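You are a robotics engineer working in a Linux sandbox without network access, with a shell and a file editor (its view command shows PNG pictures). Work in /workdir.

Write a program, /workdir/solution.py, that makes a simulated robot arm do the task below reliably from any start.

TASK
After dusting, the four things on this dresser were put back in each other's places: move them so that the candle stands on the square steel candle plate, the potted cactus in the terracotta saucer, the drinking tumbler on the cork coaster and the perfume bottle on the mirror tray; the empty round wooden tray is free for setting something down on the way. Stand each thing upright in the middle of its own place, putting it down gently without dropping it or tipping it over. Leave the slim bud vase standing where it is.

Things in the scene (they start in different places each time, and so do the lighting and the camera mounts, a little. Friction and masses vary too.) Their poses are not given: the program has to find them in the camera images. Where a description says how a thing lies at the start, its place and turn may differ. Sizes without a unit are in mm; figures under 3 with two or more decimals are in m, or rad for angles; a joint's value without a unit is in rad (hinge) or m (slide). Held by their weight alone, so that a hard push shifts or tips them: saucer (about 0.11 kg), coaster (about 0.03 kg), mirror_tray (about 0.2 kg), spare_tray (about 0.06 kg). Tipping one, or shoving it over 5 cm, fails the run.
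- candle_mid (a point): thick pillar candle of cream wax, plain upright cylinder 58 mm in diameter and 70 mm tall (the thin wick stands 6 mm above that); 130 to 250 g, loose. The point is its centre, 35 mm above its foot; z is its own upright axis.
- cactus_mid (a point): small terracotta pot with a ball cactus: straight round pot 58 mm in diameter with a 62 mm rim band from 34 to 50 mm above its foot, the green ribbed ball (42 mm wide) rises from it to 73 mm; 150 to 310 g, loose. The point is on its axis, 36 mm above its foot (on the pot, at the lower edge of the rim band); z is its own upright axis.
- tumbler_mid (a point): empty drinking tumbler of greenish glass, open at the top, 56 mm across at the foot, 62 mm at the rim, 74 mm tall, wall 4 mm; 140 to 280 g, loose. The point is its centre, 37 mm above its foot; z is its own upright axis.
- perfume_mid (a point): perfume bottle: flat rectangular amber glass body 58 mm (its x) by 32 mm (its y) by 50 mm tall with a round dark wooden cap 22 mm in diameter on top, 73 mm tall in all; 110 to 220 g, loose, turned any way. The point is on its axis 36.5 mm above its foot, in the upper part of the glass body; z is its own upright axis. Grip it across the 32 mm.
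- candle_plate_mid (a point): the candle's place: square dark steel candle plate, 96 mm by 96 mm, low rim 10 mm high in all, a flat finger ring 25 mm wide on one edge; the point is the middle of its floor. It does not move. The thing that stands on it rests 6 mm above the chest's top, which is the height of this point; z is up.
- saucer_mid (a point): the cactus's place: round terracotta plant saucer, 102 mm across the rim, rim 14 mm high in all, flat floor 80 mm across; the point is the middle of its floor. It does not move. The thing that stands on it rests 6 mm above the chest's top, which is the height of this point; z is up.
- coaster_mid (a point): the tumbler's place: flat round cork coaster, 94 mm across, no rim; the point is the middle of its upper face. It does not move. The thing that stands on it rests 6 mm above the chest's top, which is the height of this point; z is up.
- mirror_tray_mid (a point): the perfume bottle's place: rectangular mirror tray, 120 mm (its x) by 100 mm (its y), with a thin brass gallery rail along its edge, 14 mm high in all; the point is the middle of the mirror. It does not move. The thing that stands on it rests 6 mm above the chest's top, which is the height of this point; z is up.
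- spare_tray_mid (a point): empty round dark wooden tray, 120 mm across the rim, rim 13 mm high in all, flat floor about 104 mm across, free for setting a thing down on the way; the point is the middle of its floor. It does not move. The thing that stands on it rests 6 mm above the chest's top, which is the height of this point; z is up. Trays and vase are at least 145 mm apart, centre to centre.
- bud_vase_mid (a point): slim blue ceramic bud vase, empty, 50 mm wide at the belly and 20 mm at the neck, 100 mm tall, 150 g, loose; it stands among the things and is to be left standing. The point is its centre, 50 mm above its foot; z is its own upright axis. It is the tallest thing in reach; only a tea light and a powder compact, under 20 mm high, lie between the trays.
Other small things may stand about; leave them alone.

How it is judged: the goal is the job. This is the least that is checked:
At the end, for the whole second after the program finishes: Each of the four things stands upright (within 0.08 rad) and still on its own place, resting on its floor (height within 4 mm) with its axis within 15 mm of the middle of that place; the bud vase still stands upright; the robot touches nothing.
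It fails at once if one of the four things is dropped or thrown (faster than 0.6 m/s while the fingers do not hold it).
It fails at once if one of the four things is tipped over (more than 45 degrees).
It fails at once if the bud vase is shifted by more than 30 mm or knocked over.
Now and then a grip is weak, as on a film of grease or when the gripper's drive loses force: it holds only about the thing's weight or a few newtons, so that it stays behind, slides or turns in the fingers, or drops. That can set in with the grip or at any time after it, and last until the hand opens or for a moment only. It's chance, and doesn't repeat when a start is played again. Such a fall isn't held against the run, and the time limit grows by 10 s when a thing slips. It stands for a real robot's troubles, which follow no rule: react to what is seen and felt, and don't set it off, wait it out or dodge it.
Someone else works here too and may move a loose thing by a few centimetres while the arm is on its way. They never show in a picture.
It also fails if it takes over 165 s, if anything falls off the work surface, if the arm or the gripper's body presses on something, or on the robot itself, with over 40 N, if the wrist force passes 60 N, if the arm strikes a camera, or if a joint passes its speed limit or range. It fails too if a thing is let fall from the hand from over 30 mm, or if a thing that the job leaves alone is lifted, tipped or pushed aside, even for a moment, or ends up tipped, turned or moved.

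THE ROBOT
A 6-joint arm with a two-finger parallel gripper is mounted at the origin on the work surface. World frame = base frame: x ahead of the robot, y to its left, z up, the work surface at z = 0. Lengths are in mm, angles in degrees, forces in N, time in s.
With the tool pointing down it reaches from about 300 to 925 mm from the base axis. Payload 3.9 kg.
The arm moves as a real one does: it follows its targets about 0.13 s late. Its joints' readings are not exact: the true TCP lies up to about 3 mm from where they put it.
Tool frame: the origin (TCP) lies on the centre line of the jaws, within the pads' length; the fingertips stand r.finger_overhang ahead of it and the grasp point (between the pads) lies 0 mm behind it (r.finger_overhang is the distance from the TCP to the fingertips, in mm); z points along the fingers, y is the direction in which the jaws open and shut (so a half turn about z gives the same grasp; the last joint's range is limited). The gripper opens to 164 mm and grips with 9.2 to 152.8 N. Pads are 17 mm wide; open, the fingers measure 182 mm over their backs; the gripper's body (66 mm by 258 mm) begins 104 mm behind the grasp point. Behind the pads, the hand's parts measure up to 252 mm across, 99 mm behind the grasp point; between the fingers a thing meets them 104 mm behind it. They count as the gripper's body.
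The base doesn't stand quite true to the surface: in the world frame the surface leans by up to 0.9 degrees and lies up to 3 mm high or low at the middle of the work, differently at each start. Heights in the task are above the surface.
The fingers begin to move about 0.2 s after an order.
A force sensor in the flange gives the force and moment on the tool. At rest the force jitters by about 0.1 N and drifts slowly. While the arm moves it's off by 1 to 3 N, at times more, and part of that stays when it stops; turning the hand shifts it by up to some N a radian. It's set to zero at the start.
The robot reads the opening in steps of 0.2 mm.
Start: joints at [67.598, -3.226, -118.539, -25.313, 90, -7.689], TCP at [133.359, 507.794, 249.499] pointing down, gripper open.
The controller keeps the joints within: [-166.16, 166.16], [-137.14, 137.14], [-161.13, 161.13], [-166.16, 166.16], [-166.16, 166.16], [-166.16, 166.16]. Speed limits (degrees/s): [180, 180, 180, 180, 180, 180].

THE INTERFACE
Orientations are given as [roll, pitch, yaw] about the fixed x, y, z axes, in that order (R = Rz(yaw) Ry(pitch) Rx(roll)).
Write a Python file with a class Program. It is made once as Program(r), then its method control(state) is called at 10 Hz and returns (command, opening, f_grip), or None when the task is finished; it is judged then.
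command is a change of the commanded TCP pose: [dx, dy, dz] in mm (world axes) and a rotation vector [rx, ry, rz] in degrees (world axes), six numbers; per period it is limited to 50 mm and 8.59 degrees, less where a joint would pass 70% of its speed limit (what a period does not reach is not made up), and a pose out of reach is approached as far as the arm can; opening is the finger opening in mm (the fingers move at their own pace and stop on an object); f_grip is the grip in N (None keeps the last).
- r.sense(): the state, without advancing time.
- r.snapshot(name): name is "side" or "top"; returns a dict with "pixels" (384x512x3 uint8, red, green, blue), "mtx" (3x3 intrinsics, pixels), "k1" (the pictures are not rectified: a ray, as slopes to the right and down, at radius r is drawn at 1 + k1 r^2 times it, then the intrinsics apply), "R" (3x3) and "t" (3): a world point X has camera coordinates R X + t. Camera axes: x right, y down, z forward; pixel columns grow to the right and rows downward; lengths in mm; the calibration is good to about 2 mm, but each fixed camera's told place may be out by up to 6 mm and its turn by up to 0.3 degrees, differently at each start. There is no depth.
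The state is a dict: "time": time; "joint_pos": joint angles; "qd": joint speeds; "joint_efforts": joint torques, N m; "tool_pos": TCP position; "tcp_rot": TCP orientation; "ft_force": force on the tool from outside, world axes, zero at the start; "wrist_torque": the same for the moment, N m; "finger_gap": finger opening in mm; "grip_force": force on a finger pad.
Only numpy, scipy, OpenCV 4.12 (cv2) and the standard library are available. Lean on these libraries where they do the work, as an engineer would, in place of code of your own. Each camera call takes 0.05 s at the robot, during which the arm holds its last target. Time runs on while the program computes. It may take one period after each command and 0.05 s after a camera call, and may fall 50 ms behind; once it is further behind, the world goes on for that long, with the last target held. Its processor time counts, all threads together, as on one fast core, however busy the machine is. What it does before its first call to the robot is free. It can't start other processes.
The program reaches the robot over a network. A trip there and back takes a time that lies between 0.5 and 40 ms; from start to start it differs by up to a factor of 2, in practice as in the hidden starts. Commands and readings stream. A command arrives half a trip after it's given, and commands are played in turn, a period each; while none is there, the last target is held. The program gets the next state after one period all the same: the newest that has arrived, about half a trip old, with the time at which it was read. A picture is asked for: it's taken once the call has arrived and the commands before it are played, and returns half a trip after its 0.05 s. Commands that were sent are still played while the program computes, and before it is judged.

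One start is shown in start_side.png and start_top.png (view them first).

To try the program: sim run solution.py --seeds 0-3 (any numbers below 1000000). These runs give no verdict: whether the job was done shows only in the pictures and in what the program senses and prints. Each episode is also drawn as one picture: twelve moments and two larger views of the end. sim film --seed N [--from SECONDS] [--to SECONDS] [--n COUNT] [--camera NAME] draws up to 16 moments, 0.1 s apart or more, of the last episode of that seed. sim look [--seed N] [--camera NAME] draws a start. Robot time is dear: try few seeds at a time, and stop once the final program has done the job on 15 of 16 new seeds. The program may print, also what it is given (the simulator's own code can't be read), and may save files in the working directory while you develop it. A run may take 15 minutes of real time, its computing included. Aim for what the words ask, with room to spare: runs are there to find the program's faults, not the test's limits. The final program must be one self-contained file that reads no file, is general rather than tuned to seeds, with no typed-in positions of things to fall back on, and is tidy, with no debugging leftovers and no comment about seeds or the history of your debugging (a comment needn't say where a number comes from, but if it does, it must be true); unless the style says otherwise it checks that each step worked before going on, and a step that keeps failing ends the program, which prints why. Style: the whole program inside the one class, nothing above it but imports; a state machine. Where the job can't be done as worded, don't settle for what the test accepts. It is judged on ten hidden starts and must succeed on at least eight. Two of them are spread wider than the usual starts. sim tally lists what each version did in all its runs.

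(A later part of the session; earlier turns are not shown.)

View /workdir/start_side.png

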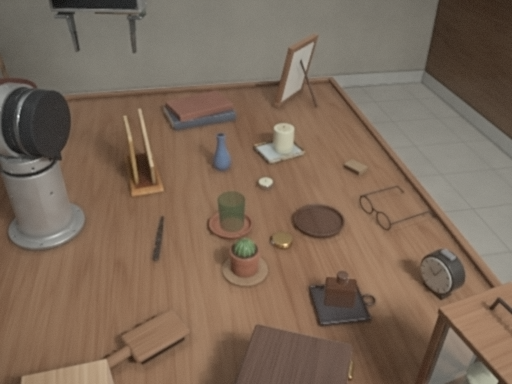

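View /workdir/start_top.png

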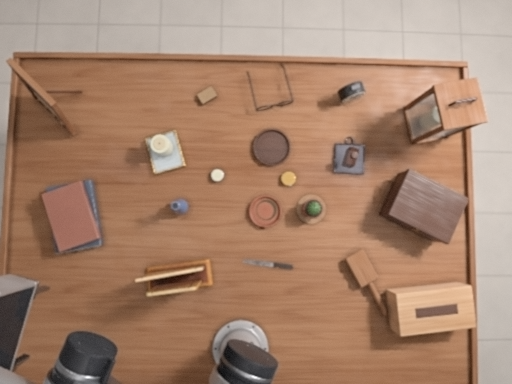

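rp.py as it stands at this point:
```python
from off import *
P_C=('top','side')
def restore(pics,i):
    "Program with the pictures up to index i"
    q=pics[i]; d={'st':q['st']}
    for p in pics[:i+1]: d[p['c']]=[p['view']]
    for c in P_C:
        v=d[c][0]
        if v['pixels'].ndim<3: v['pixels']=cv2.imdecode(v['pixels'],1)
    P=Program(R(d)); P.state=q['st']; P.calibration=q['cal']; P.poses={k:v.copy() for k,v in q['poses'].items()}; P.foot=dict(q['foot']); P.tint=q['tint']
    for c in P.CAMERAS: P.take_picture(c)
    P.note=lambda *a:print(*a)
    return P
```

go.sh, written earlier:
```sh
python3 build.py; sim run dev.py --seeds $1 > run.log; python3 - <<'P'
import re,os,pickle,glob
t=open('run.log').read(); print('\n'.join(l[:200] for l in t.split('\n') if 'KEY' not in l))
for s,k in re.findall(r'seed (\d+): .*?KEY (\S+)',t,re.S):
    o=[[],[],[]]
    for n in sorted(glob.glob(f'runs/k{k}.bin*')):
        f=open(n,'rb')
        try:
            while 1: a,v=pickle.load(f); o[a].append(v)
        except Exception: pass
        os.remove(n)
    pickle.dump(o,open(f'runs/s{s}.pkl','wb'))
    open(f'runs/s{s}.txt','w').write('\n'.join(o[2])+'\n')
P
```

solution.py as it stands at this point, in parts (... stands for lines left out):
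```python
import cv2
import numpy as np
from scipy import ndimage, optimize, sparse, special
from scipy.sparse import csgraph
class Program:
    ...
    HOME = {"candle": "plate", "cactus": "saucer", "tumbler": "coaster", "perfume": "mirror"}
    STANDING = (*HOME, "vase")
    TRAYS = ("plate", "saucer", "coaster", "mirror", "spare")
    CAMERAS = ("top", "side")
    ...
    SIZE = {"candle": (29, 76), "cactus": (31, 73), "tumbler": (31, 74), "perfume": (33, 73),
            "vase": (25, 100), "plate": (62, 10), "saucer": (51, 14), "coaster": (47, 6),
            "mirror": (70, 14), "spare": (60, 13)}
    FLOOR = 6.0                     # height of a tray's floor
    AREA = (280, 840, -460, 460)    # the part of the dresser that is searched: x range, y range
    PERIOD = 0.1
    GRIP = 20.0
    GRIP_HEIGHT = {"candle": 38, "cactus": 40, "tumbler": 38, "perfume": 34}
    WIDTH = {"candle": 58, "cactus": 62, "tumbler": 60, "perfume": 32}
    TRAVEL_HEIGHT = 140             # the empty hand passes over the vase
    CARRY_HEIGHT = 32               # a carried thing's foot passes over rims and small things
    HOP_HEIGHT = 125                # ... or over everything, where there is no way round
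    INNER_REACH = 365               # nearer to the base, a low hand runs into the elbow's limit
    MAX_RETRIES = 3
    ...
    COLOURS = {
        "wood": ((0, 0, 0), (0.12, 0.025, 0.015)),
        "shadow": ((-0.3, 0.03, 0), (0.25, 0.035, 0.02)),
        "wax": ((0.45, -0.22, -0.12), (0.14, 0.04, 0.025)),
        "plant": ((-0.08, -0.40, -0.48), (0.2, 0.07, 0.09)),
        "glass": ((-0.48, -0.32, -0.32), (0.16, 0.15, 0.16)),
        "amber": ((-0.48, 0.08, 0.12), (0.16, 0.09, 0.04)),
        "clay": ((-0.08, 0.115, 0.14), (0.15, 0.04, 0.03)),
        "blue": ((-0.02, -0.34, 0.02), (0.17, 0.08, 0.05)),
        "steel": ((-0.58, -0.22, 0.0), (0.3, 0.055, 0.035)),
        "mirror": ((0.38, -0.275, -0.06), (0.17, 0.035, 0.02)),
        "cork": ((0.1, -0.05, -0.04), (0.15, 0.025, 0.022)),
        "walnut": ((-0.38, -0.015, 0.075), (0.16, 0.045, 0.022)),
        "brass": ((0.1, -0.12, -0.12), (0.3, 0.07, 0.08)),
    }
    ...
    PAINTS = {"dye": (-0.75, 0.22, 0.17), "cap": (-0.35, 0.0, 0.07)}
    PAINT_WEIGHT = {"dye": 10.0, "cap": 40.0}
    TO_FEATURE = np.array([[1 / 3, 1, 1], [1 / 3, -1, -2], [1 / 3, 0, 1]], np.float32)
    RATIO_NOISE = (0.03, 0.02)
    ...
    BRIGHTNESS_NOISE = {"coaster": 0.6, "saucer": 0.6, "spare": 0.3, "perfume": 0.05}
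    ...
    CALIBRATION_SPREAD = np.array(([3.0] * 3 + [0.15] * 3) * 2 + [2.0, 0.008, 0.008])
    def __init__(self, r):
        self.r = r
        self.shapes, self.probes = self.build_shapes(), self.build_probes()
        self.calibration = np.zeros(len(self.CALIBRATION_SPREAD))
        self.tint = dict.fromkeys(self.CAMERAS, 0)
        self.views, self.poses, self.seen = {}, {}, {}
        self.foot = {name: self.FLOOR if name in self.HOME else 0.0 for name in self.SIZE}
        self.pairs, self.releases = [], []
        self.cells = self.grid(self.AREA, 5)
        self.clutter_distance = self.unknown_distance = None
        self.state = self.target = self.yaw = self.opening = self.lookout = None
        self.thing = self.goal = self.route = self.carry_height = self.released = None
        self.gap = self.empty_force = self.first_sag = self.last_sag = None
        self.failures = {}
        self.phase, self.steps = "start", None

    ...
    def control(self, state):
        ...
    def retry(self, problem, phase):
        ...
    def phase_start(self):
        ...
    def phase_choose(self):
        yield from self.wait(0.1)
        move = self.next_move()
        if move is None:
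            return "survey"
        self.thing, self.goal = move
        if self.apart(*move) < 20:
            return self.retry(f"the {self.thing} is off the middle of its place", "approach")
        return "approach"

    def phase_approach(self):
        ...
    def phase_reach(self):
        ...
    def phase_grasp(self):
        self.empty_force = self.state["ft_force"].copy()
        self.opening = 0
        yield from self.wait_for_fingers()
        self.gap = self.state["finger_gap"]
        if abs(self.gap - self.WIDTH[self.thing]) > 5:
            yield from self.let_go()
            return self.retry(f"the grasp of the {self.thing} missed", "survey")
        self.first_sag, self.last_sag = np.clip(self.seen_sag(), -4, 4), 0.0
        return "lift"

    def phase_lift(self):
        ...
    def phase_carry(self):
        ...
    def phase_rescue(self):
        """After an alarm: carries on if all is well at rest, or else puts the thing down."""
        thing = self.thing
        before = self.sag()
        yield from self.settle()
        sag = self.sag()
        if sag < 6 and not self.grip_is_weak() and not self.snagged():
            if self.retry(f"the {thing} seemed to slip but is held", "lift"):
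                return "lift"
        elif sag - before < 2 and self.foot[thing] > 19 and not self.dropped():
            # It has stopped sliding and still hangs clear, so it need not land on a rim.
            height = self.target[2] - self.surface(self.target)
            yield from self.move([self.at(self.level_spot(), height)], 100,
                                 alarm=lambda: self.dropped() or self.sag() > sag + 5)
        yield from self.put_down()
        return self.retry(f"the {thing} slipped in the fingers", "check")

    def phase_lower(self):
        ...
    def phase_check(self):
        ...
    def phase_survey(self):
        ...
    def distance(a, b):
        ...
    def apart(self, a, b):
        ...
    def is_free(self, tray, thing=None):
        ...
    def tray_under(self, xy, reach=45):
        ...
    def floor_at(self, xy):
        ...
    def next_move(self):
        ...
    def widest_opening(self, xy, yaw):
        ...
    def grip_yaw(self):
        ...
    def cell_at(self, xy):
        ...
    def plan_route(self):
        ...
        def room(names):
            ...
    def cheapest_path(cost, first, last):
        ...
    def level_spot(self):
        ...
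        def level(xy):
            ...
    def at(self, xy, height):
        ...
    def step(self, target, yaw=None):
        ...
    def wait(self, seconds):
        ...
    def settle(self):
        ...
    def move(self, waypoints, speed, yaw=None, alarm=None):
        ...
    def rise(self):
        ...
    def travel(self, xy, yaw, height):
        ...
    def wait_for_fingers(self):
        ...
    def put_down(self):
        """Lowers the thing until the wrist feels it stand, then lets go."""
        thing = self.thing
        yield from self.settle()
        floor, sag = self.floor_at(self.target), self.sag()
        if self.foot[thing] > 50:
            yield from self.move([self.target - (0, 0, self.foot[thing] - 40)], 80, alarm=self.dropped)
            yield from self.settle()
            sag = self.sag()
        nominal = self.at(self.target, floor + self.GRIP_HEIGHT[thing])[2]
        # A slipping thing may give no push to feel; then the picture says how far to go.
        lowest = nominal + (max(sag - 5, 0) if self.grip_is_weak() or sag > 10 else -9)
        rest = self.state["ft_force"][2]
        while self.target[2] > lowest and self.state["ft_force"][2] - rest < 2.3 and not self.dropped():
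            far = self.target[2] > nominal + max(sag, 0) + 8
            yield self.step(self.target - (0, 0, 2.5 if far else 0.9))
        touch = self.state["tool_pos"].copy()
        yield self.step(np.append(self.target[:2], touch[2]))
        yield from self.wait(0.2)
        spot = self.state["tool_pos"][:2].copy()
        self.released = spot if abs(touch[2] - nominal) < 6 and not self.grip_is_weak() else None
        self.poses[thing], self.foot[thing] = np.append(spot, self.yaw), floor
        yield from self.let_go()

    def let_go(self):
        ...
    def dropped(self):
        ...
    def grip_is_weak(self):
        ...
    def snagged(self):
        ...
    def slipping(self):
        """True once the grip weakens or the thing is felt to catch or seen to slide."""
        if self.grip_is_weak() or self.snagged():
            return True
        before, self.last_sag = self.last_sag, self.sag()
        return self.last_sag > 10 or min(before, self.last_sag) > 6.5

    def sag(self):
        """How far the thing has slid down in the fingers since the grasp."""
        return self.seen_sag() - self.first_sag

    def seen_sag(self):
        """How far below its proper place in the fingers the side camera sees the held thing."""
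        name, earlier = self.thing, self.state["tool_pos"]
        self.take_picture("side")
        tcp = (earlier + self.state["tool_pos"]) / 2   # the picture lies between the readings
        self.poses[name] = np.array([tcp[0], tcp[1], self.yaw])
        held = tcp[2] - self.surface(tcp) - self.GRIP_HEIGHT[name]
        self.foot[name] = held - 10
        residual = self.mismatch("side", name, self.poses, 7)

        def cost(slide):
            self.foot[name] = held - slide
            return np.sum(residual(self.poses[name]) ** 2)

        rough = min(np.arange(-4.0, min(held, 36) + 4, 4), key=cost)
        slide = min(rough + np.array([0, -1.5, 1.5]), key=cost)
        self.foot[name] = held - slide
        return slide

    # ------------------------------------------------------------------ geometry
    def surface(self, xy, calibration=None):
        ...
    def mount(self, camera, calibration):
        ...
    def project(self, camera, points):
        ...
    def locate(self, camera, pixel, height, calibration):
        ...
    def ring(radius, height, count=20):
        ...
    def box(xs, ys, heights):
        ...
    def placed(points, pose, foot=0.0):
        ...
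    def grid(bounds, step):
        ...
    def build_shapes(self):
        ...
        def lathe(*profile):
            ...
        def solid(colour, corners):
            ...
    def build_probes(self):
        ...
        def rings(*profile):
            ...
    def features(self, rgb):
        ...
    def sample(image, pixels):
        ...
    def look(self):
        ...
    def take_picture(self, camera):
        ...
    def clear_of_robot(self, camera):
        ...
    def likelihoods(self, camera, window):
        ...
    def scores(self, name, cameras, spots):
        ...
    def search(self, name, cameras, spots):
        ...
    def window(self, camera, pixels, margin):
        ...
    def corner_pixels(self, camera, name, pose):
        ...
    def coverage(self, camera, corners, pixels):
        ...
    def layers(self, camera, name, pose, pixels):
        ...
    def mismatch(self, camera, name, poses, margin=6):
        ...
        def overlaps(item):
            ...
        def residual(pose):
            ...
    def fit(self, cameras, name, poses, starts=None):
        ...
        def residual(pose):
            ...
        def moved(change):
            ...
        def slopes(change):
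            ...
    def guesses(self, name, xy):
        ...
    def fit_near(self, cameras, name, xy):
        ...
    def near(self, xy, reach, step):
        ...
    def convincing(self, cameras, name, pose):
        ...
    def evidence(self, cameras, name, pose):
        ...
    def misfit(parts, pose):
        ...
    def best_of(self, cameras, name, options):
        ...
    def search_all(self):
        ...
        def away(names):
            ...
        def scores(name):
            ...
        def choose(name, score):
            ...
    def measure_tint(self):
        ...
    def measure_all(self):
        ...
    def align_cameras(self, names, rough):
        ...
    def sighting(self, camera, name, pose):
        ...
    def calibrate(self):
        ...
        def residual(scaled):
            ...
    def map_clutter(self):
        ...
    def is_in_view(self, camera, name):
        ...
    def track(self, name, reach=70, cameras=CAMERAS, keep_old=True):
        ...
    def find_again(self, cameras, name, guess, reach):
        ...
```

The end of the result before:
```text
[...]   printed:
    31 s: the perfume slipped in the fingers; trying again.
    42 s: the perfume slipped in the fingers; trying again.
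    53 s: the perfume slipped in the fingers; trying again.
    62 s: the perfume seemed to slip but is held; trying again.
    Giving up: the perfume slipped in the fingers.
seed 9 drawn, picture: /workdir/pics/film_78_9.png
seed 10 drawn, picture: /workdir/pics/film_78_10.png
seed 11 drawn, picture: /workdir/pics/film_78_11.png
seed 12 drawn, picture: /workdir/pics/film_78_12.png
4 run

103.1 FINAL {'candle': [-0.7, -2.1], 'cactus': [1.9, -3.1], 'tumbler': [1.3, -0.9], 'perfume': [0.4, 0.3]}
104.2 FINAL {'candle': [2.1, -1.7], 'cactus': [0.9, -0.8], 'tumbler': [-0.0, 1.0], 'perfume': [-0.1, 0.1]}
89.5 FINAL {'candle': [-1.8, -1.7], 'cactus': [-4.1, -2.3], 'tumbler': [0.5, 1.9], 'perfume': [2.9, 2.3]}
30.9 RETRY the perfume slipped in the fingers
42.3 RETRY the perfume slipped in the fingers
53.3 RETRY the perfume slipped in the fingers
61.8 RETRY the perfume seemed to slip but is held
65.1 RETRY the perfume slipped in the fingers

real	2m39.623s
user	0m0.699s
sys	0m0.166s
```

```bash
cd /workdir; awk '$1>23 && $1<43' runs/s12.txt; cat > crops.py <<'E'
from rp import *
def crop(P,c,n,S=5,w=30):
    px=P.project(c,np.append(P.poses[n][:2],45)).astype(int)
    im=cv2.resize((P.views[c]['pixels'][...,::-1]*(.75+.25*P.views[c]['clear'][...,None])).astype('uint8'),None,fx=S,fy=S,interpolation=cv2.INTER_CUBIC)
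    for part in P.shapes[n][:1]:
        q=(P.project(c,P.placed(part[2],P.poses[n],P.foot[n]))+.5)*S
        cv2.polylines(im,[cv2.convexHull(q.astype(np.int32))],True,(255,255,0),1)
    return im[(px[1]-w)*S:(px[1]+w)*S,(px[0]-w)*S:(px[0]+w)*S].copy()
log,pics,txt=pickle.load(open(f'runs/s{sys.argv[1]}.pkl','rb'))
ims=[]
for i,q in enumerate(pics[:-1]):
    if q['c']=='side' and float(sys.argv[2])<q['st']['time']<float(sys.argv[3]):
        P=restore(pics,i); n=q['thing']; P.poses[n]=pics[i+1]['poses'][n]; P.foot[n]=pics[i+1]['foot'][n]
        ims.append(crop(P,'side',n)); cv2.putText(ims[-1],'%.1f %s'%(q['st']['time'],q['phase']),(5,20),0,.6,(255,255,255),2)
ims=ims[::1+(len(ims)-1)//24]; n=len(ims); ims+=[ims[0]*0]*6
cv2.imwrite('z.png',np.vstack([np.hstack(ims[i:i+6]) for i in range(0,n,6)]))
E
python3 crops.py 12 24 31
```

View /workdir/z.png

```text
23.1 route 32 240
23.1 PHASE lift perfume mirror
23.3 sag 0.00 [493. 269.  39.] 19.94 31.90 [-0.1 -0.1 -1.6]
23.5 sag -1.50 [492. 269.  42.] 19.94 31.90 [-0.6 -0.1 -2.2]
23.6 sag 1.00 [492. 269.  48.] 19.94 31.90 [ 0.   0.  -2.5]
23.8 sag 1.00 [493. 269.  54.] 19.94 31.90 [-0.3 -0.  -2.3]
23.9 sag 1.00 [493. 269.  60.] 19.94 31.90 [-0.   0.6 -1.9]
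24.1 sag 1.00 [493. 269.  64.] 19.94 31.90 [-0.1  0.1 -2.3]
24.4 sag 1.00 [493. 269.  65.] 19.94 31.90 [ 0.3  0.1 -2.4]
24.4 PHASE carry perfume mirror
24.5 sag 1.00 [493. 269.  65.] 19.94 31.90 [-0.   0.3 -1.8]
24.7 sag 0.00 [494. 265.  66.] 19.94 31.90 [ 0.4 -0.6 -0.9]
24.9 sag 0.00 [496. 255.  66.] 19.94 31.90 [-0.5  0.  -1.9]
25.0 sag 0.00 [500. 242.  66.] 19.94 31.90 [ 0.2 -0.8 -1.8]
25.2 sag 0.00 [506. 229.  66.] 19.94 31.90 [ 0.1  0.  -2.4]
25.3 sag 0.00 [516. 218.  66.] 19.94 31.90 [ 0.4 -0.8 -1.9]
25.5 sag 0.00 [528. 210.  66.] 19.94 31.90 [ 0.2 -0.4 -1.4]
25.6 sag 1.00 [542. 204.  66.] 19.94 31.90 [ 0.7  0.2 -1.2]
25.8 sag 14.50 [555. 200.  66.] 19.94 31.90 [ 0.1  0.1 -1.9]
26.0 sag 12.00 [560. 198.  66.] 19.94 31.90 [-0.1 -0.3 -1.7]
26.0 PHASE rescue perfume mirror
26.3 sag 12.00 [556. 200.  67.] 19.94 31.90 [ 0.3 -0.4 -1.3]
26.5 sag 14.50 [555. 200.  67.] 19.94 31.90 [ 0.3 -0.4 -1.8]
26.7 sag 12.00 [555. 200.  67.] 19.94 31.90 [ 0.4 -0.6 -1.5]
26.8 sag 13.00 [555. 200.  67.] 19.94 31.90 [ 0.3 -0.5 -1.6]
27.0 sag 14.50 [555. 200.  67.] 19.94 31.90 [ 0.3 -0.6 -1.6]
29.2 touch perfume 10.23 False
30.9 RETRY the perfume slipped in the fingers
30.9 PHASE check perfume mirror
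31.3 track perfume True [  5.2   2.1 164.3] 0.38
31.3 RELEASE perfume [5.2 2.1] to goal [-143.6   68.9]
31.3 PHASE choose perfume mirror
31.7 PHASE approach perfume mirror
33.1 track perfume True [0. 0. 0.] 0.38
33.1 track candle True [0. 0. 0.] 0.72
33.1 track cactus True [0. 0. 0.] 0.69
33.1 track tumbler True [-0.   0.2  0. ] 0.56
33.1 track vase True [0. 0. 0.] 0.67
33.1 track mirror True [-0.   0.1  0.1] 0.88
33.1 PHASE reach perfume mirror
34.4 track perfume True [0. 0. 0.] 0.34
36.3 track perfume False [0. 0. 0.] -1.00
36.3 PHASE grasp perfume mirror
37.1 route 32 140
37.1 PHASE lift perfume mirror
37.3 sag -1.50 [560. 203.  34.] 17.30 36.24 [ 0.4 -0.3 -1.6]
37.5 sag -1.50 [559. 202.  37.] 17.30 36.24 [-0.3 -0.8 -2.1]
37.6 sag 9.50 [560. 202.  43.] 17.30 36.24 [-0.5 -0.6 -2.4]
37.8 sag 9.50 [560. 202.  49.] 17.30 36.24 [-0.4 -0.5 -2.5]
37.9 sag 9.50 [561. 203.  53.] 17.30 36.24 [ 0.1 -0.3 -2.4]
37.9 PHASE rescue perfume mirror
38.1 sag 9.50 [560. 203.  53.] 17.30 36.24 [ 0.1 -0.4 -2.9]
38.3 sag 8.00 [560. 203.  53.] 17.30 36.24 [ 0.2 -0.3 -2.9]
40.6 touch perfume 0.44 True
42.3 RETRY the perfume slipped in the fingers
42.3 PHASE check perfume mirror
42.7 track perfume True [ 0.  -0.1 -0.5] 0.41
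42.7 RELEASE perfume [ 0. -0.] to goal [-143.2   69.4]
42.7 PHASE choose perfume mirror
```

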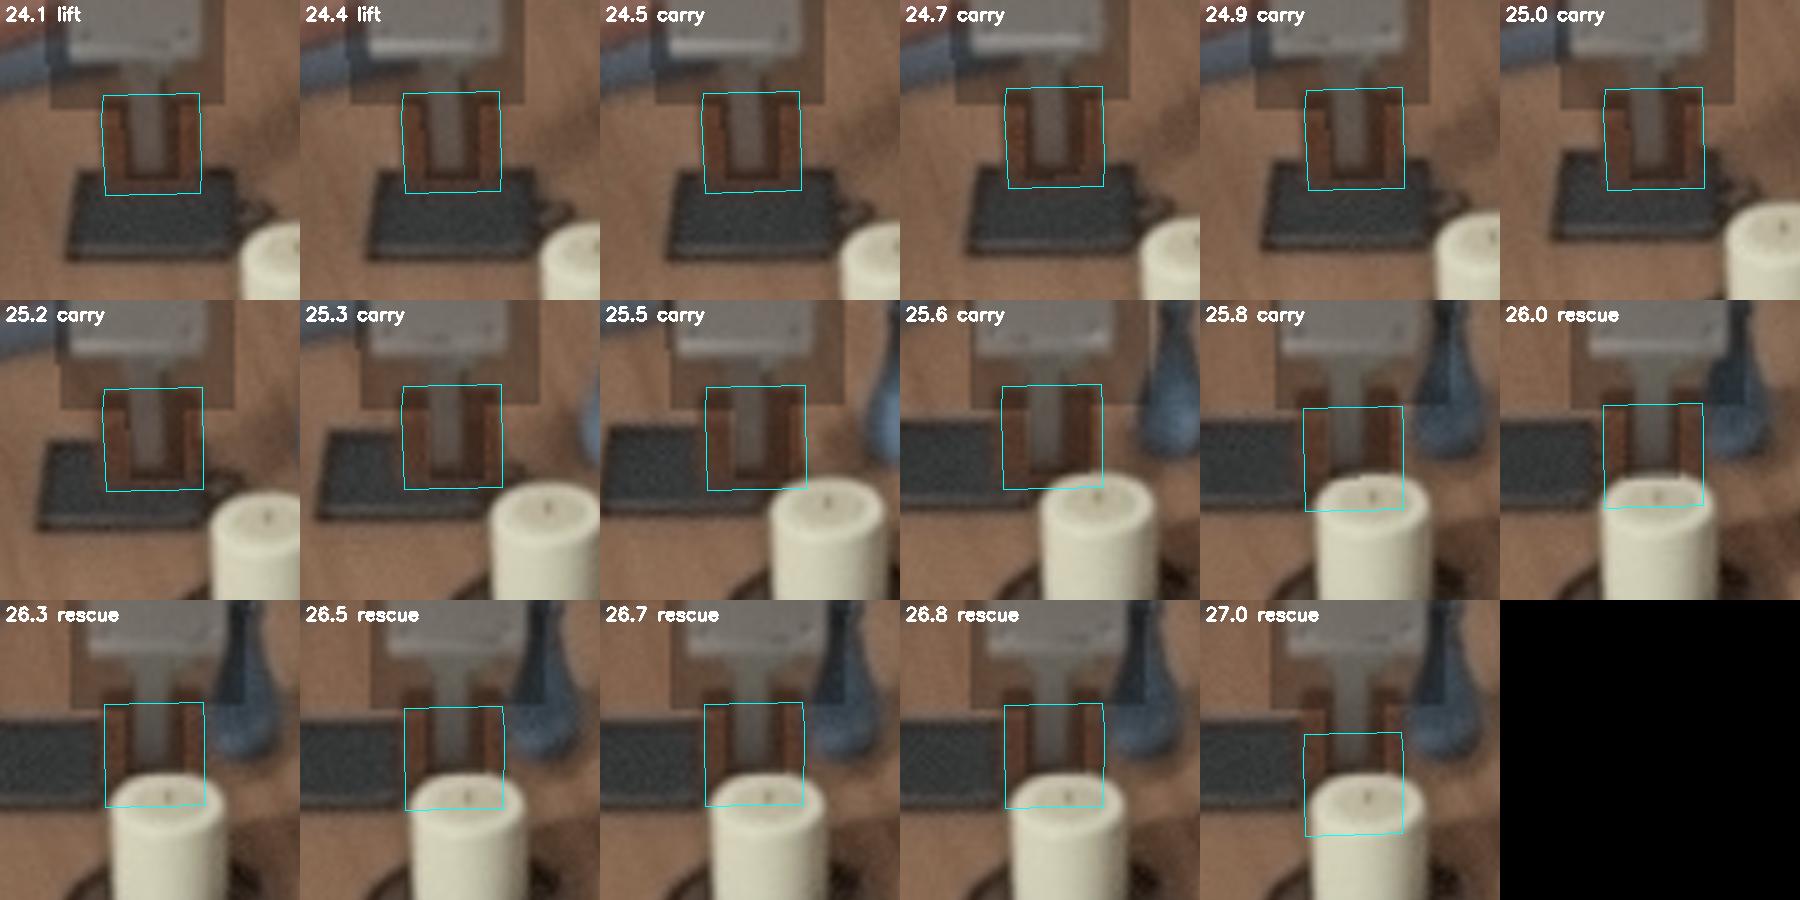

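```bash
cd /workdir; cat > sg.py <<'E'
from rp import *
def job(s):
  out=[]
  log,pics,txt=pickle.load(open(f'runs/s{s}.pkl','rb'))
  for i,q in enumerate(pics[:-1]):
    if q['c']=='side' and q['phase'] in('lift','carry','rescue','lower'):
        P=restore(pics,i); n=q['thing']; P.poses[n]=pics[i+1]['poses'][n]
        if pics[i+1]['phase'] not in ('lift','carry','rescue','lower'): continue
        tcp=np.r_[P.poses[n][:2],q['st']['tool_pos'][2]]; held=tcp[2]-P.surface(tcp)-P.GRIP_HEIGHT[n]
        def curve(held):
            P.foot[n]=held-10; res=P.mismatch('side',n,P.poses,7); sl=np.arange(-4,38,2.); c=[]
            for x in sl: P.foot[n]=held-x; c.append(np.sum(res(P.poses[n])**2))
            c=np.array(c); k=c.argmin(); return sl[k],1-c[k]/c[sl<=4].min()
        out.append((s,round(q['st']['time'],1),n,*curve(held),*curve(held+12)))
  return out
R_=sum(Pool(4).map(job,range(5,13)),[])
for r in R_:
    if r[3]>=8: print(*r[:4],'%.2f'%r[4])
for n in Program.HOME: print(n,'gain for a pretended 12 mm slide',np.percentile([r[6] for r in R_ if r[2]==n],[2,10,25,50])*100)
E
python3 sg.py
```

```text
5 47.1 cactus 8.0 0.23
5 47.3 cactus 16.0 0.49
5 47.4 cactus 20.0 0.49
5 48.1 cactus 20.0 0.53
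5 74.9 perfume 8.0 0.01
12 25.6 perfume 14.0 0.01
12 25.8 perfume 16.0 0.02
12 26.0 perfume 14.0 0.00
12 26.3 perfume 14.0 0.00
12 26.5 perfume 16.0 0.00
12 26.7 perfume 8.0 0.00
12 26.8 perfume 16.0 0.01
12 37.6 perfume 8.0 0.00
12 48.8 perfume 10.0 0.00
12 59.8 perfume 8.0 0.00
12 61.3 perfume 36.0 0.01
12 61.5 perfume 36.0 0.01
12 62.4 perfume 36.0 0.00
12 62.7 perfume 36.0 0.04
12 62.9 perfume 36.0 0.03
12 63.1 perfume 36.0 0.02
candle gain for a pretended 12 mm slide [ 3.3 10.8 19.1 31.5]
cactus gain for a pretended 12 mm slide [13.4 25.1 31.  39.6]
tumbler gain for a pretended 12 mm slide [ 1.1  4.4  7.7 16.4]
perfume gain for a pretended 12 mm slide [0.  1.  3.5 9. ]
```

```bash
cd /workdir; sed -i 's/\*curve(held+12)))/*curve(held+14),q["yaw"]))/' sg.py; cat >> sg.py <<'E'
for s in range(5,13):
  for n in ('perfume','tumbler'):
    a=[r for r in R_ if r[2]==n and r[0]==s]
    if a: print(s,n,round(a[0][7]),np.percentile([r[6] for r in a],[10,50])*100)
E
python3 sg.py | tail -15
```

```text
5 perfume -21 [11.2 16.7]
5 tumbler 90 [ 8.9 20. ]
6 perfume -1 [ 6.2 20.8]
6 tumbler 90 [11.3 36.1]
7 perfume -10 [ 5.  11.8]
7 tumbler 90 [23.3 27.6]
8 perfume 40 [10.3 17.1]
8 tumbler 90 [ 8.9 13.2]
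9 perfume 15 [ 6.3 13.9]
9 tumbler 90 [27.4 31.7]
10 perfume 91 [1.8 6.7]
10 tumbler 90 [12.4 18.6]
11 perfume 25 [ 4.6 10.4]
11 tumbler 90 [ 7.5 23.1]
12 perfume -11 [0.1 4.1]
```

```bash
cd /workdir; python3 - <<'E'
s=open('solution.py').read()
def rep(a,b):
    global s
    assert s.count(a)==1,(a,s.count(a)); s=s.replace(a,b)
a=s.index('        rough = min(np.arange'); b=s.index('        self.foot[name] = held - slide\n        return slide')
s=s[:a]+'''        slides = np.arange(-3.0, min(held, 36) + 3, 3)
        costs = np.array([cost(slide) for slide in slides])
        # A partly hidden thing fits many slides alike; only a clearly better fit counts.
        if costs.min() > 0.94 * costs[slides <= 3].min():
            costs[slides > 3] = np.inf
        slide = slides[np.argmin(costs)]
'''+s[b:]
rep("np.arange(-3.0, min(held, 36) + 3, 3)","np.arange(-3.0, np.clip(held, 0, 36) + 3, 3)")
rep('''        # A slipping thing may give no push to feel; then the picture says how far to go.
        lowest = nominal + (max(sag - 5, 0) if self.grip_is_weak() or sag > 10 else -9)
''','')
rep("while self.target[2] > lowest and","while self.target[2] > nominal - 9 and")
rep("2.5 if far else 0.9","1.8 if far else 0.9")
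# one sag measure, without a per-grasp baseline
rep('''    def sag(self):
        """How far the thing has slid down in the fingers since the grasp."""
        return self.seen_sag() - self.first_sag

    def seen_sag(self):
        """How far below its proper place in the fingers the side camera sees the held thing."""''','''    def sag(self):
        """How far the held thing has slid down in the fingers, as the side camera sees it."""''')
rep("self.first_sag, self.last_sag = np.clip(self.seen_sag(), -4, 4), 0.0","self.false_alarms = 0")
rep("self.first_sag = self.last_sag = None","self.false_alarms = None")
rep('''        if self.grip_is_weak() or self.snagged():
            return True
        before, self.last_sag = self.last_sag, self.sag()
        return self.last_sag > 10 or min(before, self.last_sag) > 6.5
''','''        return self.grip_is_weak() or self.snagged() or self.sag() > 8
''')
rep('''        if sag < 6 and not self.grip_is_weak() and not self.snagged():
            if self.retry(f"the {thing} seemed to slip but is held", "lift"):
                return "lift"
        elif sag - before < 2 and self.foot[thing] > 19 and not self.dropped():''','''        held = sag < 8 and not self.grip_is_weak() and not self.snagged()
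        if held and self.false_alarms < self.MAX_RETRIES:
            self.false_alarms += 1
            return "lift"
        if sag <= before and self.foot[thing] > 19 and not self.dropped():''')
rep('slipped in the fingers", "check")','slipped in the fingers", "survey")')
rep("self.at(self.level_spot(), height)], 100,","self.at(self.level_spot(), height)], 100,")
rep('''        if self.apart(*move) < 20:
''','''        if self.apart(*move) < 20:
''')
open('solution.py','w').write(s)
E
time bash go.sh 12-15; grep -h -E "RETRY|FINAL|rescue" runs/s1[2-5].txt
```

```text
seed 12: ran (112.23 s, 6.61 s of it while the program computed)
  peaks (forces smoothed over 0.04 s; joint_speed as a share of its limit): {'wrist_N': 13.8, 'joint_speed': 0.5}
  printed:
    46 s: the candle slipped in the fingers; trying again.
    Done: all four things stand on their own places.
seed 13: ran (102.86 s, 5.97 s of it while the program computed)
  peaks (forces smoothed over 0.04 s; joint_speed as a share of its limit): {'wrist_N': 16.41, 'joint_speed': 0.46}
  printed:
    Done: all four things stand on their own places.
seed 14: ran (108.93 s, 5.78 s of it while the program computed)
  peaks (forces smoothed over 0.04 s; joint_speed as a share of its limit): {'wrist_N': 16.69, 'joint_speed': 0.46}
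  printed:
    Done: all four things stand on their own places.
seed 15: ran (138.82 s, 6.66 s of it while the program computed)
  peaks (forces smoothed over 0.04 s; joint_speed as a share of its limit): {'wrist_N': 10.0, 'joint_speed': 0.42}
  printed:
    58 s: the candle slipped in the fingers; trying again.
    Done: all four things stand on their own places.
seed 12 drawn, picture: /workdir/pics/film_82_12.png
seed 13 drawn, picture: /workdir/pics/film_82_13.png
seed 14 drawn, picture: /workdir/pics/film_82_14.png
seed 15 drawn, picture: /workdir/pics/film_82_15.png
4 run

40.7 PHASE rescue candle plate
45.6 RETRY the candle slipped in the fingers
48.3 FINAL {'candle': [44.7, -172.3], 'cactus': [-155.1, 114.5], 'tumbler': [161.5, -112.1], 'perfume': [-1.7, -2.4]}
110.5 FINAL {'candle': [-0.8, -1.1], 'cactus': [0.7, 1.4], 'tumbler': [1.9, 1.6], 'perfume': [-1.7, -2.4]}
101.2 FINAL {'candle': [-1.0, 0.6], 'cactus': [-0.5, 0.2], 'tumbler': [1.0, 3.4], 'perfume': [-0.4, 1.4]}
107.3 FINAL {'candle': [-1.5, 0.2], 'cactus': [-0.3, -0.2], 'tumbler': [-0.3, 1.7], 'perfume': [0.4, 0.1]}
47.4 PHASE rescue candle plate
49.2 PHASE rescue candle plate
51.0 PHASE rescue candle plate
52.8 PHASE rescue candle plate
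58.1 RETRY the candle slipped in the fingers
61.6 FINAL {'candle': [139.6, -196.1], 'cactus': [58.0, 535.0], 'tumbler': [0.7, 0.6], 'perfume': [-56.0, -536.8]}
108.4 PHASE rescue perfume mirror
137.2 FINAL {'candle': [-3.5, -1.4], 'cactus': [-0.1, -1.3], 'tumbler': [0.5, 0.8], 'perfume': [1.8, -1.9]}

real	3m35.075s
user	0m0.962s
sys	0m0.289s
```

```bash
cd /workdir; awk '$1>39.5 && $1<50' runs/s12.txt; awk '$1>46.5 && $1<62' runs/s15.txt;  awk '$1>107.5 && $1<111' runs/s15.txt; python3 crops.py 12 39.8 43; mv z.png z2.png; python3 crops.py 15 46.5 50;  python3 -c "
import cv2,numpy as np
cv2.imwrite('z.png',np.vstack([cv2.imread('z2.png'),cv2.imread('z.png')]))"
```

View /workdir/z.png

```text
39.6 sag 3.00 [542. 100.  66.] 19.95 57.72 [ 0.2 -0.2 -2.4]
39.8 sag 3.00 [542. 100.  69.] 19.95 57.72 [-0.1 -0.4 -2.3]
40.0 sag 0.00 [542. 100.  70.] 19.95 57.72 [-0.1 -0.2 -2.9]
40.0 PHASE carry candle plate
40.2 sag 3.00 [542. 100.  71.] 20.23 57.72 [ 0.5 -0.2 -1.9]
40.4 sag 6.00 [539. 103.  71.] 20.00 57.72 [ 0.2 -0.2 -2.4]
40.5 sag 9.00 [532. 110.  71.] 20.00 57.72 [ 0.3 -0.4 -1.5]
40.7 sag 9.00 [529. 113.  71.] 20.00 57.72 [-0.9  0.5 -2.4]
40.7 PHASE rescue candle plate
40.9 sag 9.00 [532. 110.  71.] 20.00 57.72 [-0.2  0.7 -2.4]
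41.1 sag 9.00 [533. 110.  71.] 20.00 57.72 [-0.4  0.3 -2.5]
41.3 sag 9.00 [535. 107.  71.] 20.00 57.72 [ 0.2 -0.2 -2. ]
41.4 sag 9.00 [539. 103.  71.] 20.00 57.72 [ 0.2  0.1 -2.7]
41.6 sag 9.00 [541. 101.  71.] 20.00 57.72 [-0.4 -0.1 -2.5]
41.8 sag 9.00 [542. 100.  71.] 20.00 57.72 [-0.1  0.1 -1.9]
43.9 touch candle 7.41 False
45.6 RETRY the candle slipped in the fingers
45.6 PHASE survey candle plate
48.3 track candle True [-1.4 -0.4  0. ] 0.74
48.3 track cactus True [0. 0. 0.] 0.71
48.3 track tumbler True [-0.  0.  0.] 0.56
48.3 track perfume True [ 0.  -0.1  1.9] 0.68
48.3 track vase True [0. 0. 0.] 0.71
48.3 track plate True [0. 0. 0.] 0.81
48.3 track saucer True [0. 0. 0.] 0.36
48.3 track coaster True [0. 0. 0.] 0.22
48.3 track mirror True [0. 0. 0.] 0.80
48.3 track spare True [0. 0. 0.] 0.39
48.3 FINAL {'candle': [44.7, -172.3], 'cactus': [-155.1, 114.5], 'tumbler': [161.5, -112.1], 'perfume': [-1.7, -2.4]}
48.3 PHASE choose candle plate
48.8 PHASE approach candle plate
46.7 sag 3.00 [ 603. -354.   68.] 19.99 57.72 [-0.2  0.  -3.1]
46.7 PHASE carry candle plate
46.8 sag 3.00 [ 603. -354.   68.] 19.99 57.72 [-0.6 -0.1 -3.2]
47.0 sag 3.00 [ 607. -351.   69.] 19.99 57.72 [ 0.1 -0.3 -1.8]
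47.1 sag 3.00 [ 614. -345.   69.] 19.99 57.72 [ 0.3 -0.7 -2. ]
47.3 sag 9.00 [ 625. -335.   68.] 19.99 57.72 [ 0.6 -0.1 -2.3]
47.4 sag 3.00 [ 628. -332.   68.] 19.99 57.72 [ 0.2 -0.2 -2.6]
47.4 PHASE rescue candle plate
47.8 sag 3.00 [ 625. -335.   69.] 19.99 57.72 [ 0.2 -0.1 -2.1]
47.8 route 32 360
47.8 PHASE lift candle plate
47.9 sag 3.00 [ 625. -335.   69.] 19.99 57.72 [ 0.1  0.2 -2.3]
48.1 sag 3.00 [ 625. -335.   69.] 19.99 57.72 [ 0.3  0.3 -1.8]
48.2 sag 3.00 [ 625. -335.   69.] 19.99 57.72 [ 0.1  0.  -2.1]
48.4 sag 3.00 [ 625. -335.   69.] 19.99 57.72 [ 0.2  0.5 -2.1]
48.4 PHASE carry candle plate
48.6 sag 3.00 [ 625. -335.   68.] 19.99 57.72 [-0.3 -0.4 -1.9]
48.7 sag 3.00 [ 628. -331.   68.] 19.99 57.72 [-0.5 -0.5 -2.6]
48.9 sag 6.00 [ 635. -325.   68.] 19.99 57.72 [-0.2  0.  -2.6]
49.0 sag 9.00 [ 644. -315.   68.] 19.99 57.72 [ 0.1 -0.1 -2.1]
49.2 sag 3.00 [ 648. -312.   68.] 19.99 57.72 [ 0.8  0.  -2.7]
49.2 PHASE rescue candle plate
49.4 sag 3.00 [ 645. -315.   68.] 19.99 57.72 [ 0.  -0.3 -2.4]
49.4 route 32 340
49.4 PHASE lift candle plate
49.6 sag 3.00 [ 644. -315.   69.] 19.99 57.72 [-0.2 -0.2 -2.2]
49.7 sag 3.00 [ 644. -315.   69.] 19.99 57.72 [-0.2  0.  -2.5]
49.9 sag 3.00 [ 644. -315.   69.] 19.99 57.72 [-0.1 -0.2 -2.5]
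50.0 sag 3.00 [ 644. -315.   69.] 19.99 57.72 [-0.  -0.  -2.5]
50.0 PHASE carry candle plate
50.2 sag 3.00 [ 644. -315.   69.] 19.99 57.72 [-0.3 -0.2 -2.1]
50.4 sag 3.00 [ 647. -312.   69.] 19.99 57.72 [-0.7 -0.6 -2.2]
50.5 sag 3.00 [ 654. -304.   68.] 19.99 57.72 [ 0.2  0.2 -2.4]
50.7 sag 3.00 [ 662. -294.   69.] 19.99 57.72 [ 0.3 -0.3 -2.1]
50.8 sag 9.00 [ 668. -280.   68.] 19.99 57.72 [ 0.6  0.5 -2.8]
51.0 sag 3.00 [ 669. -275.   68.] 19.99 57.72 [-0.3  0.2 -2.2]
51.0 PHASE rescue candle plate
51.2 sag 0.00 [ 668. -279.   69.] 19.99 57.72 [-0.4 -0.3 -2.5]
51.2 route 32 300
51.2 PHASE lift candle plate
51.4 sag 3.00 [ 668. -279.   69.] 19.99 57.72 [-0.2 -0.2 -2.5]
51.5 sag 3.00 [ 668. -279.   69.] 19.99 57.72 [-0.  -0.3 -2.3]
51.7 sag 3.00 [ 668. -279.   69.] 19.99 57.72 [-0.3 -0.3 -2.5]
51.8 sag 3.00 [ 668. -279.   69.] 19.99 57.72 [-0.5 -0.  -2.7]
51.8 PHASE carry candle plate
52.0 sag 3.00 [ 668. -279.   69.] 19.99 57.72 [-0.1 -0.3 -2.4]
52.1 sag 3.00 [ 669. -275.   69.] 19.99 57.72 [-0.4 -0.5 -2.1]
52.3 sag 3.00 [ 671. -265.   69.] 19.99 57.72 [-0.5  0.1 -2. ]
52.5 sag 3.00 [ 674. -252.   69.] 19.99 57.72 [-0.5  0.2 -2.2]
52.6 sag 9.00 [ 677. -237.   69.] 19.99 57.72 [-0.5  0.9 -2.1]
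52.8 sag 3.00 [ 678. -232.   69.] 19.99 57.72 [-0.1  0.6 -2.5]
52.8 PHASE rescue candle plate
53.1 sag 3.00 [ 677. -236.   70.] 19.99 57.72 [-0.4  0.3 -1.9]
53.3 sag 3.00 [ 677. -236.   70.] 19.99 57.72 [-0.7  0.3 -2.1]
53.4 sag 3.00 [ 677. -236.   70.] 19.99 57.72 [-0.6  0.5 -2.2]
53.6 sag 3.00 [ 677. -236.   70.] 19.99 57.72 [-0.3  0.6 -2.2]
53.7 sag 3.00 [ 677. -236.   70.] 19.99 57.72 [-0.8  0.4 -2.1]
56.5 touch candle 1.25 True
58.1 RETRY the candle slipped in the fingers
58.1 PHASE survey candle plate
61.6 track candle True [-4.4 -1.5  0. ] 0.80
61.6 track cactus True [ 0. -0.  0.] 0.73
61.6 track tumbler True [-0.3 -2.3  0. ] 0.54
61.6 track perfume True [ 0. -0. -0.] 0.56
61.6 track vase True [0. 0. 0.] 0.71
61.6 track plate True [0. 0. 0.] 0.84
61.6 track saucer True [0. 0. 0.] 0.74
61.6 track coaster True [0. 0. 0.] 0.46
61.6 track mirror True [0. 0. 0.] 0.73
61.6 track spare True [0. 0. 0.] 0.75
61.6 FINAL {'candle': [139.6, -196.1], 'cactus': [58.0, 535.0], 'tumbler': [0.7, 0.6], 'perfume': [-56.0, -536.8]}
61.6 PHASE choose candle plate
107.6 sag 3.00 [ 519. -154.   65.] 20.00 31.90 [-1.2  1.1 -1.6]
107.8 sag 3.00 [ 506. -148.   65.] 20.00 31.90 [-0.1  0.3 -1.4]
107.9 sag 3.00 [ 492. -141.   65.] 20.00 31.90 [-0.9 -0.1 -2. ]
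108.1 sag 6.00 [ 480. -134.   65.] 20.00 31.90 [ 0.1  0.7 -1.9]
108.2 sag 9.00 [ 467. -125.   65.] 20.00 31.90 [-0.9  0.6 -2.1]
108.4 sag 3.00 [ 464. -122.   65.] 20.00 31.90 [-0.4  0.5 -2.5]
108.4 PHASE rescue perfume mirror
108.7 sag 3.00 [ 467. -124.   65.] 20.00 31.90 [-0.4 -0.2 -2.5]
108.7 route 32 460
108.7 PHASE lift perfume mirror
108.9 sag 3.00 [ 467. -124.   65.] 20.00 31.90 [-0.5 -0.4 -2.5]
109.0 sag 3.00 [ 467. -124.   65.] 20.00 31.90 [ 0.1 -0.2 -2.3]
109.2 sag 3.00 [ 467. -124.   65.] 20.00 31.90 [-0.5  0.1 -2.4]
109.4 sag 3.00 [ 467. -124.   65.] 20.00 31.90 [-0.1  0.3 -2.4]
109.4 PHASE carry perfume mirror
109.5 sag 3.00 [ 467. -124.   65.] 20.00 31.90 [ 0.5  0.4 -2.5]
109.7 sag 6.00 [ 464. -121.   65.] 20.00 31.90 [-0.2 -0.5 -1.9]
109.8 sag 3.00 [ 456. -114.   65.] 20.00 31.90 [-0.1  0.8 -2.4]
110.0 sag 3.00 [ 448. -105.   65.] 20.00 31.90 [-0.5  1.3 -2.6]
110.1 sag 3.00 [439. -92.  65.] 20.00 31.90 [-0.4  1.  -2.3]
110.3 sag 3.00 [434. -79.  65.] 20.00 31.90 [-0.2  0.7 -1.7]
110.4 sag 3.00 [431. -65.  65.] 20.00 31.90 [-0.8  1.3 -2.6]
110.6 sag 3.00 [430. -51.  65.] 20.00 31.90 [ 0.5  1.1 -1.5]
110.8 sag 3.00 [430. -35.  66.] 20.00 31.90 [ 0.6  1.7 -1.9]
110.9 sag 3.00 [431. -22.  66.] 20.00 31.90 [-0.4  1.  -2.9]
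```

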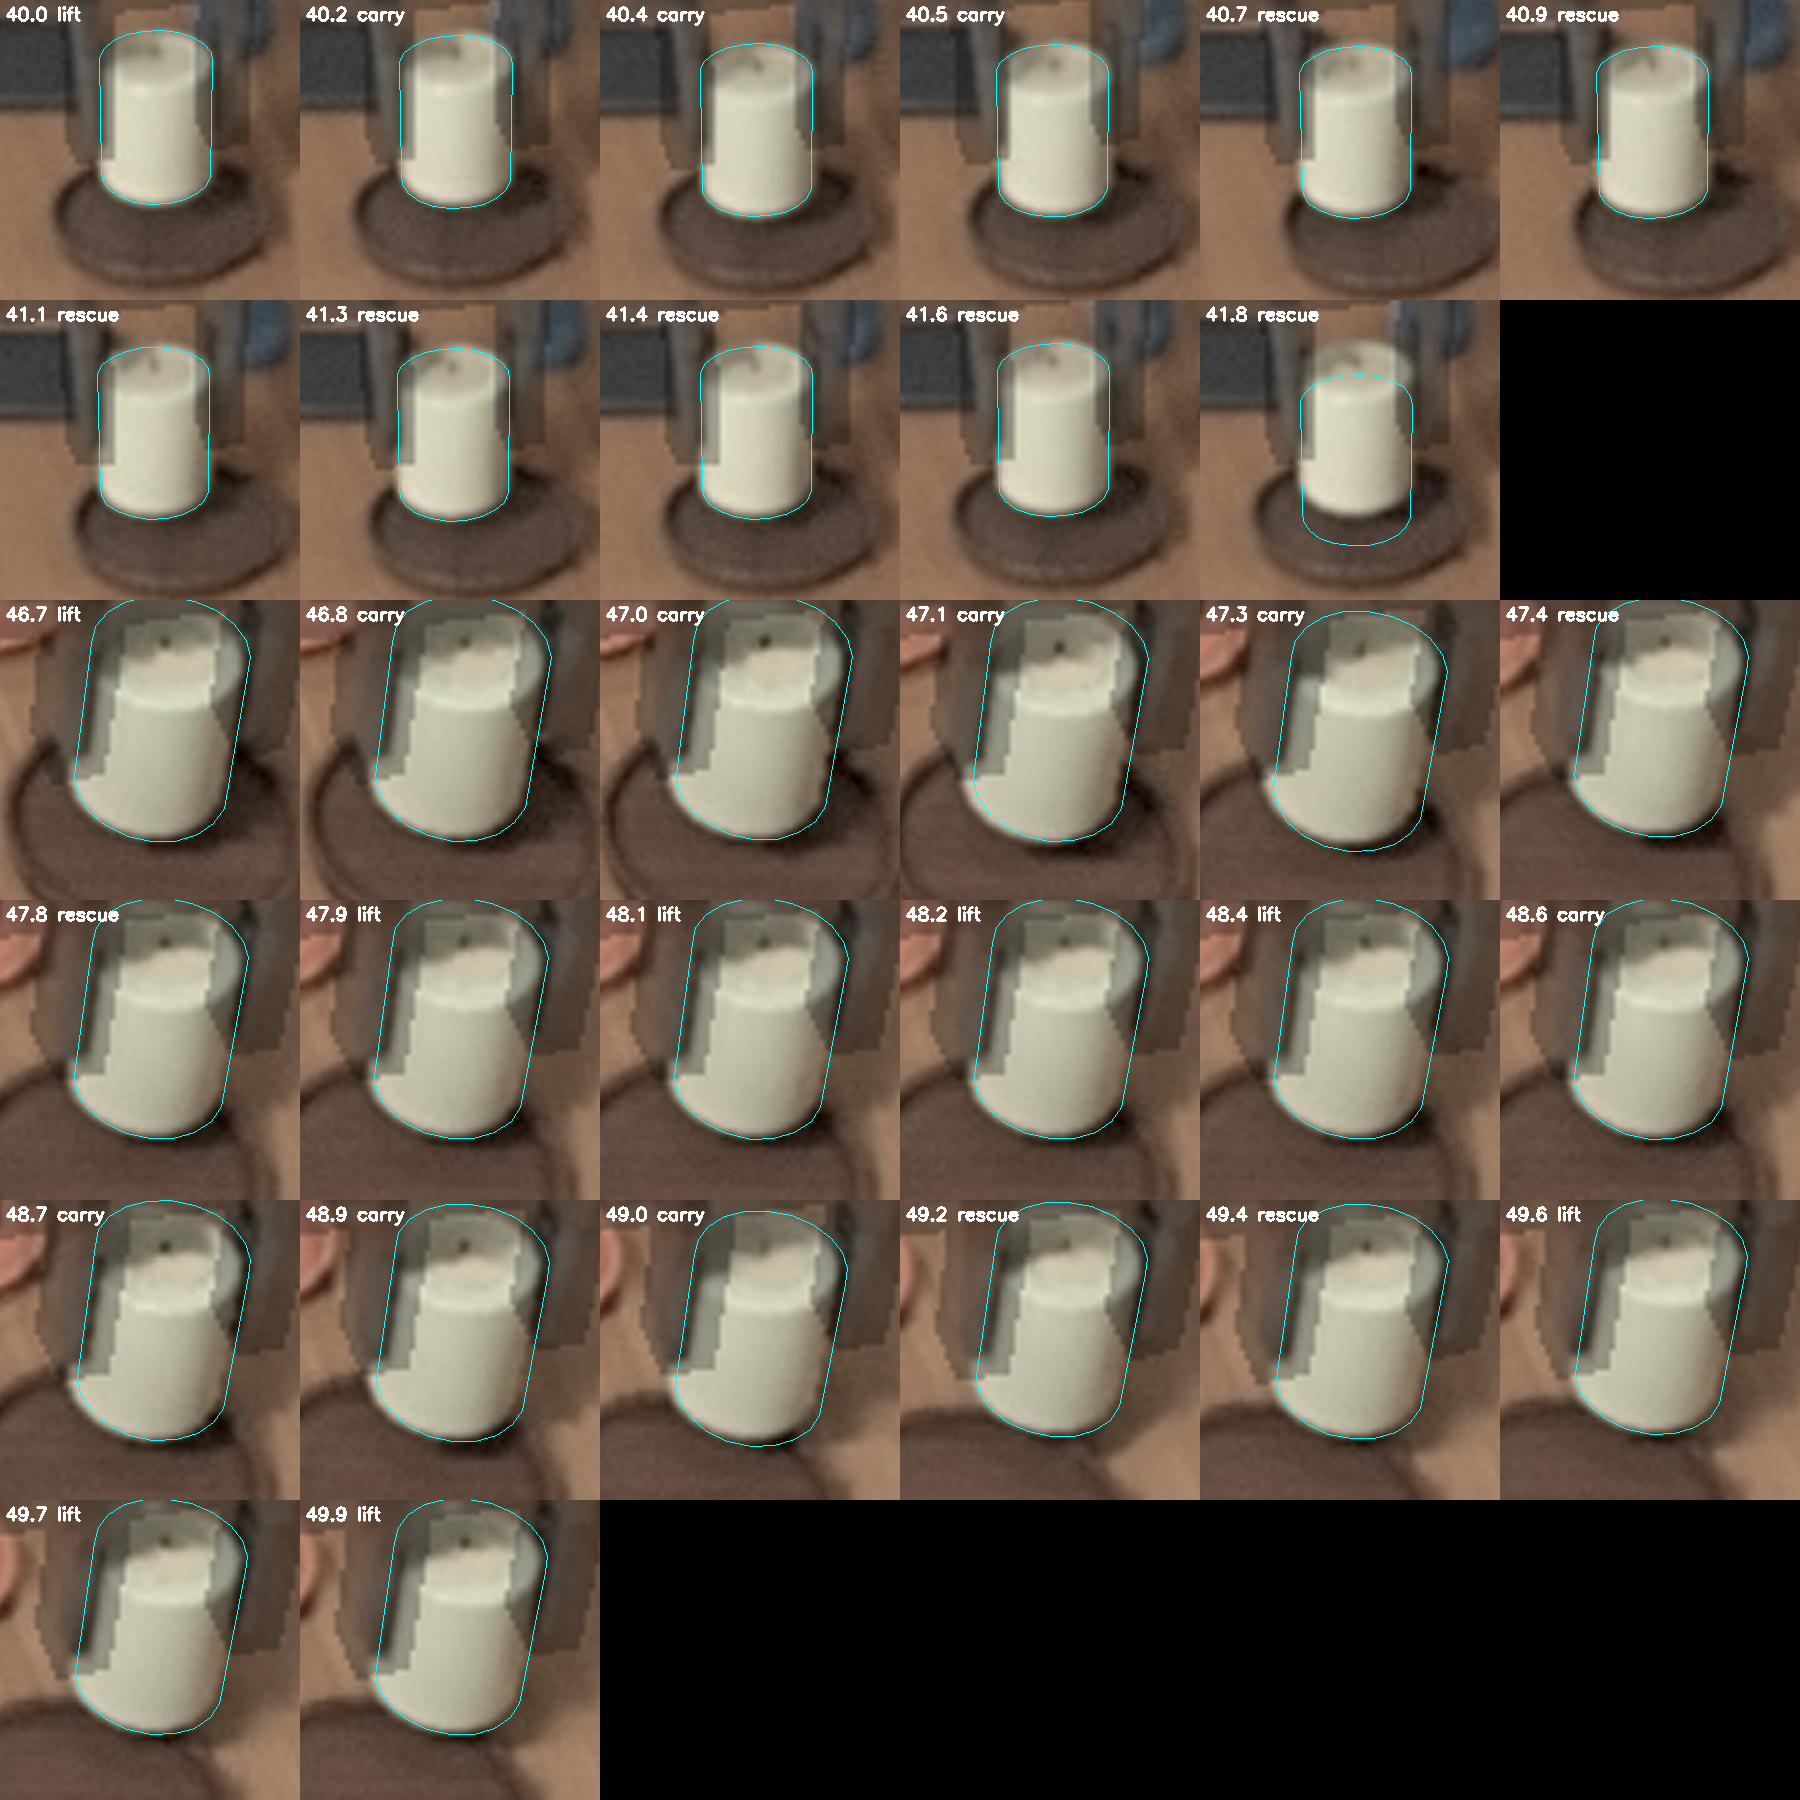

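```bash
cd /workdir; cat > lag.py <<'E'
from rp import *
def job(s):
  log,pics,txt=pickle.load(open(f'runs/s{s}.pkl','rb')); out=[]
  for i,q in enumerate(pics[:-1]):
    if q['c']=='side' and q['phase']=='carry' and pics[i+1]['phase']=='carry' and q['thing'] in('candle','cactus'):
        P=restore(pics,i); n=q['thing']; mid=pics[i+1]['poses'][n]; d=2*(q['st']['tool_pos'][:2]-mid[:2]); P.poses[n]=mid
        tcp=q['st']['tool_pos']; P.foot[n]=tcp[2]-P.surface(tcp)-P.GRIP_HEIGHT[n]
        f=P.fit(['side'],n,P.poses); out.append((*d,*(f-mid)[:2]))
  a=np.array(out); A=np.c_[a[:,0],np.ones(len(a))]; k=np.linalg.lstsq(A,a[:,2])[0]
  return s,len(a),'step %.1f'%np.linalg.norm(a[:,:2],axis=1).mean(),'alpha %.2f'%(.5+k[0]),'rest %.1f'%np.std(a[:,2]-A@k)
for r in Pool(4).map(job,range(5,16)): print(*r)
E
python3 lag.py
```

```text
5 79 step 5.8 alpha 0.13 rest 0.6
6 119 step 6.0 alpha 0.20 rest 1.7
7 69 step 5.3 alpha 0.12 rest 1.1
8 120 step 5.8 alpha -0.07 rest 1.1
9 161 step 5.5 alpha -0.11 rest 1.2
10 124 step 5.9 alpha 0.08 rest 0.8
11 90 step 6.0 alpha 0.06 rest 1.4
12 72 step 5.3 alpha 0.74 rest 1.3
13 91 step 5.7 alpha 0.01 rest 1.1
14 119 step 5.8 alpha 0.06 rest 1.2
15 160 step 5.2 alpha -0.07 rest 2.0
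```

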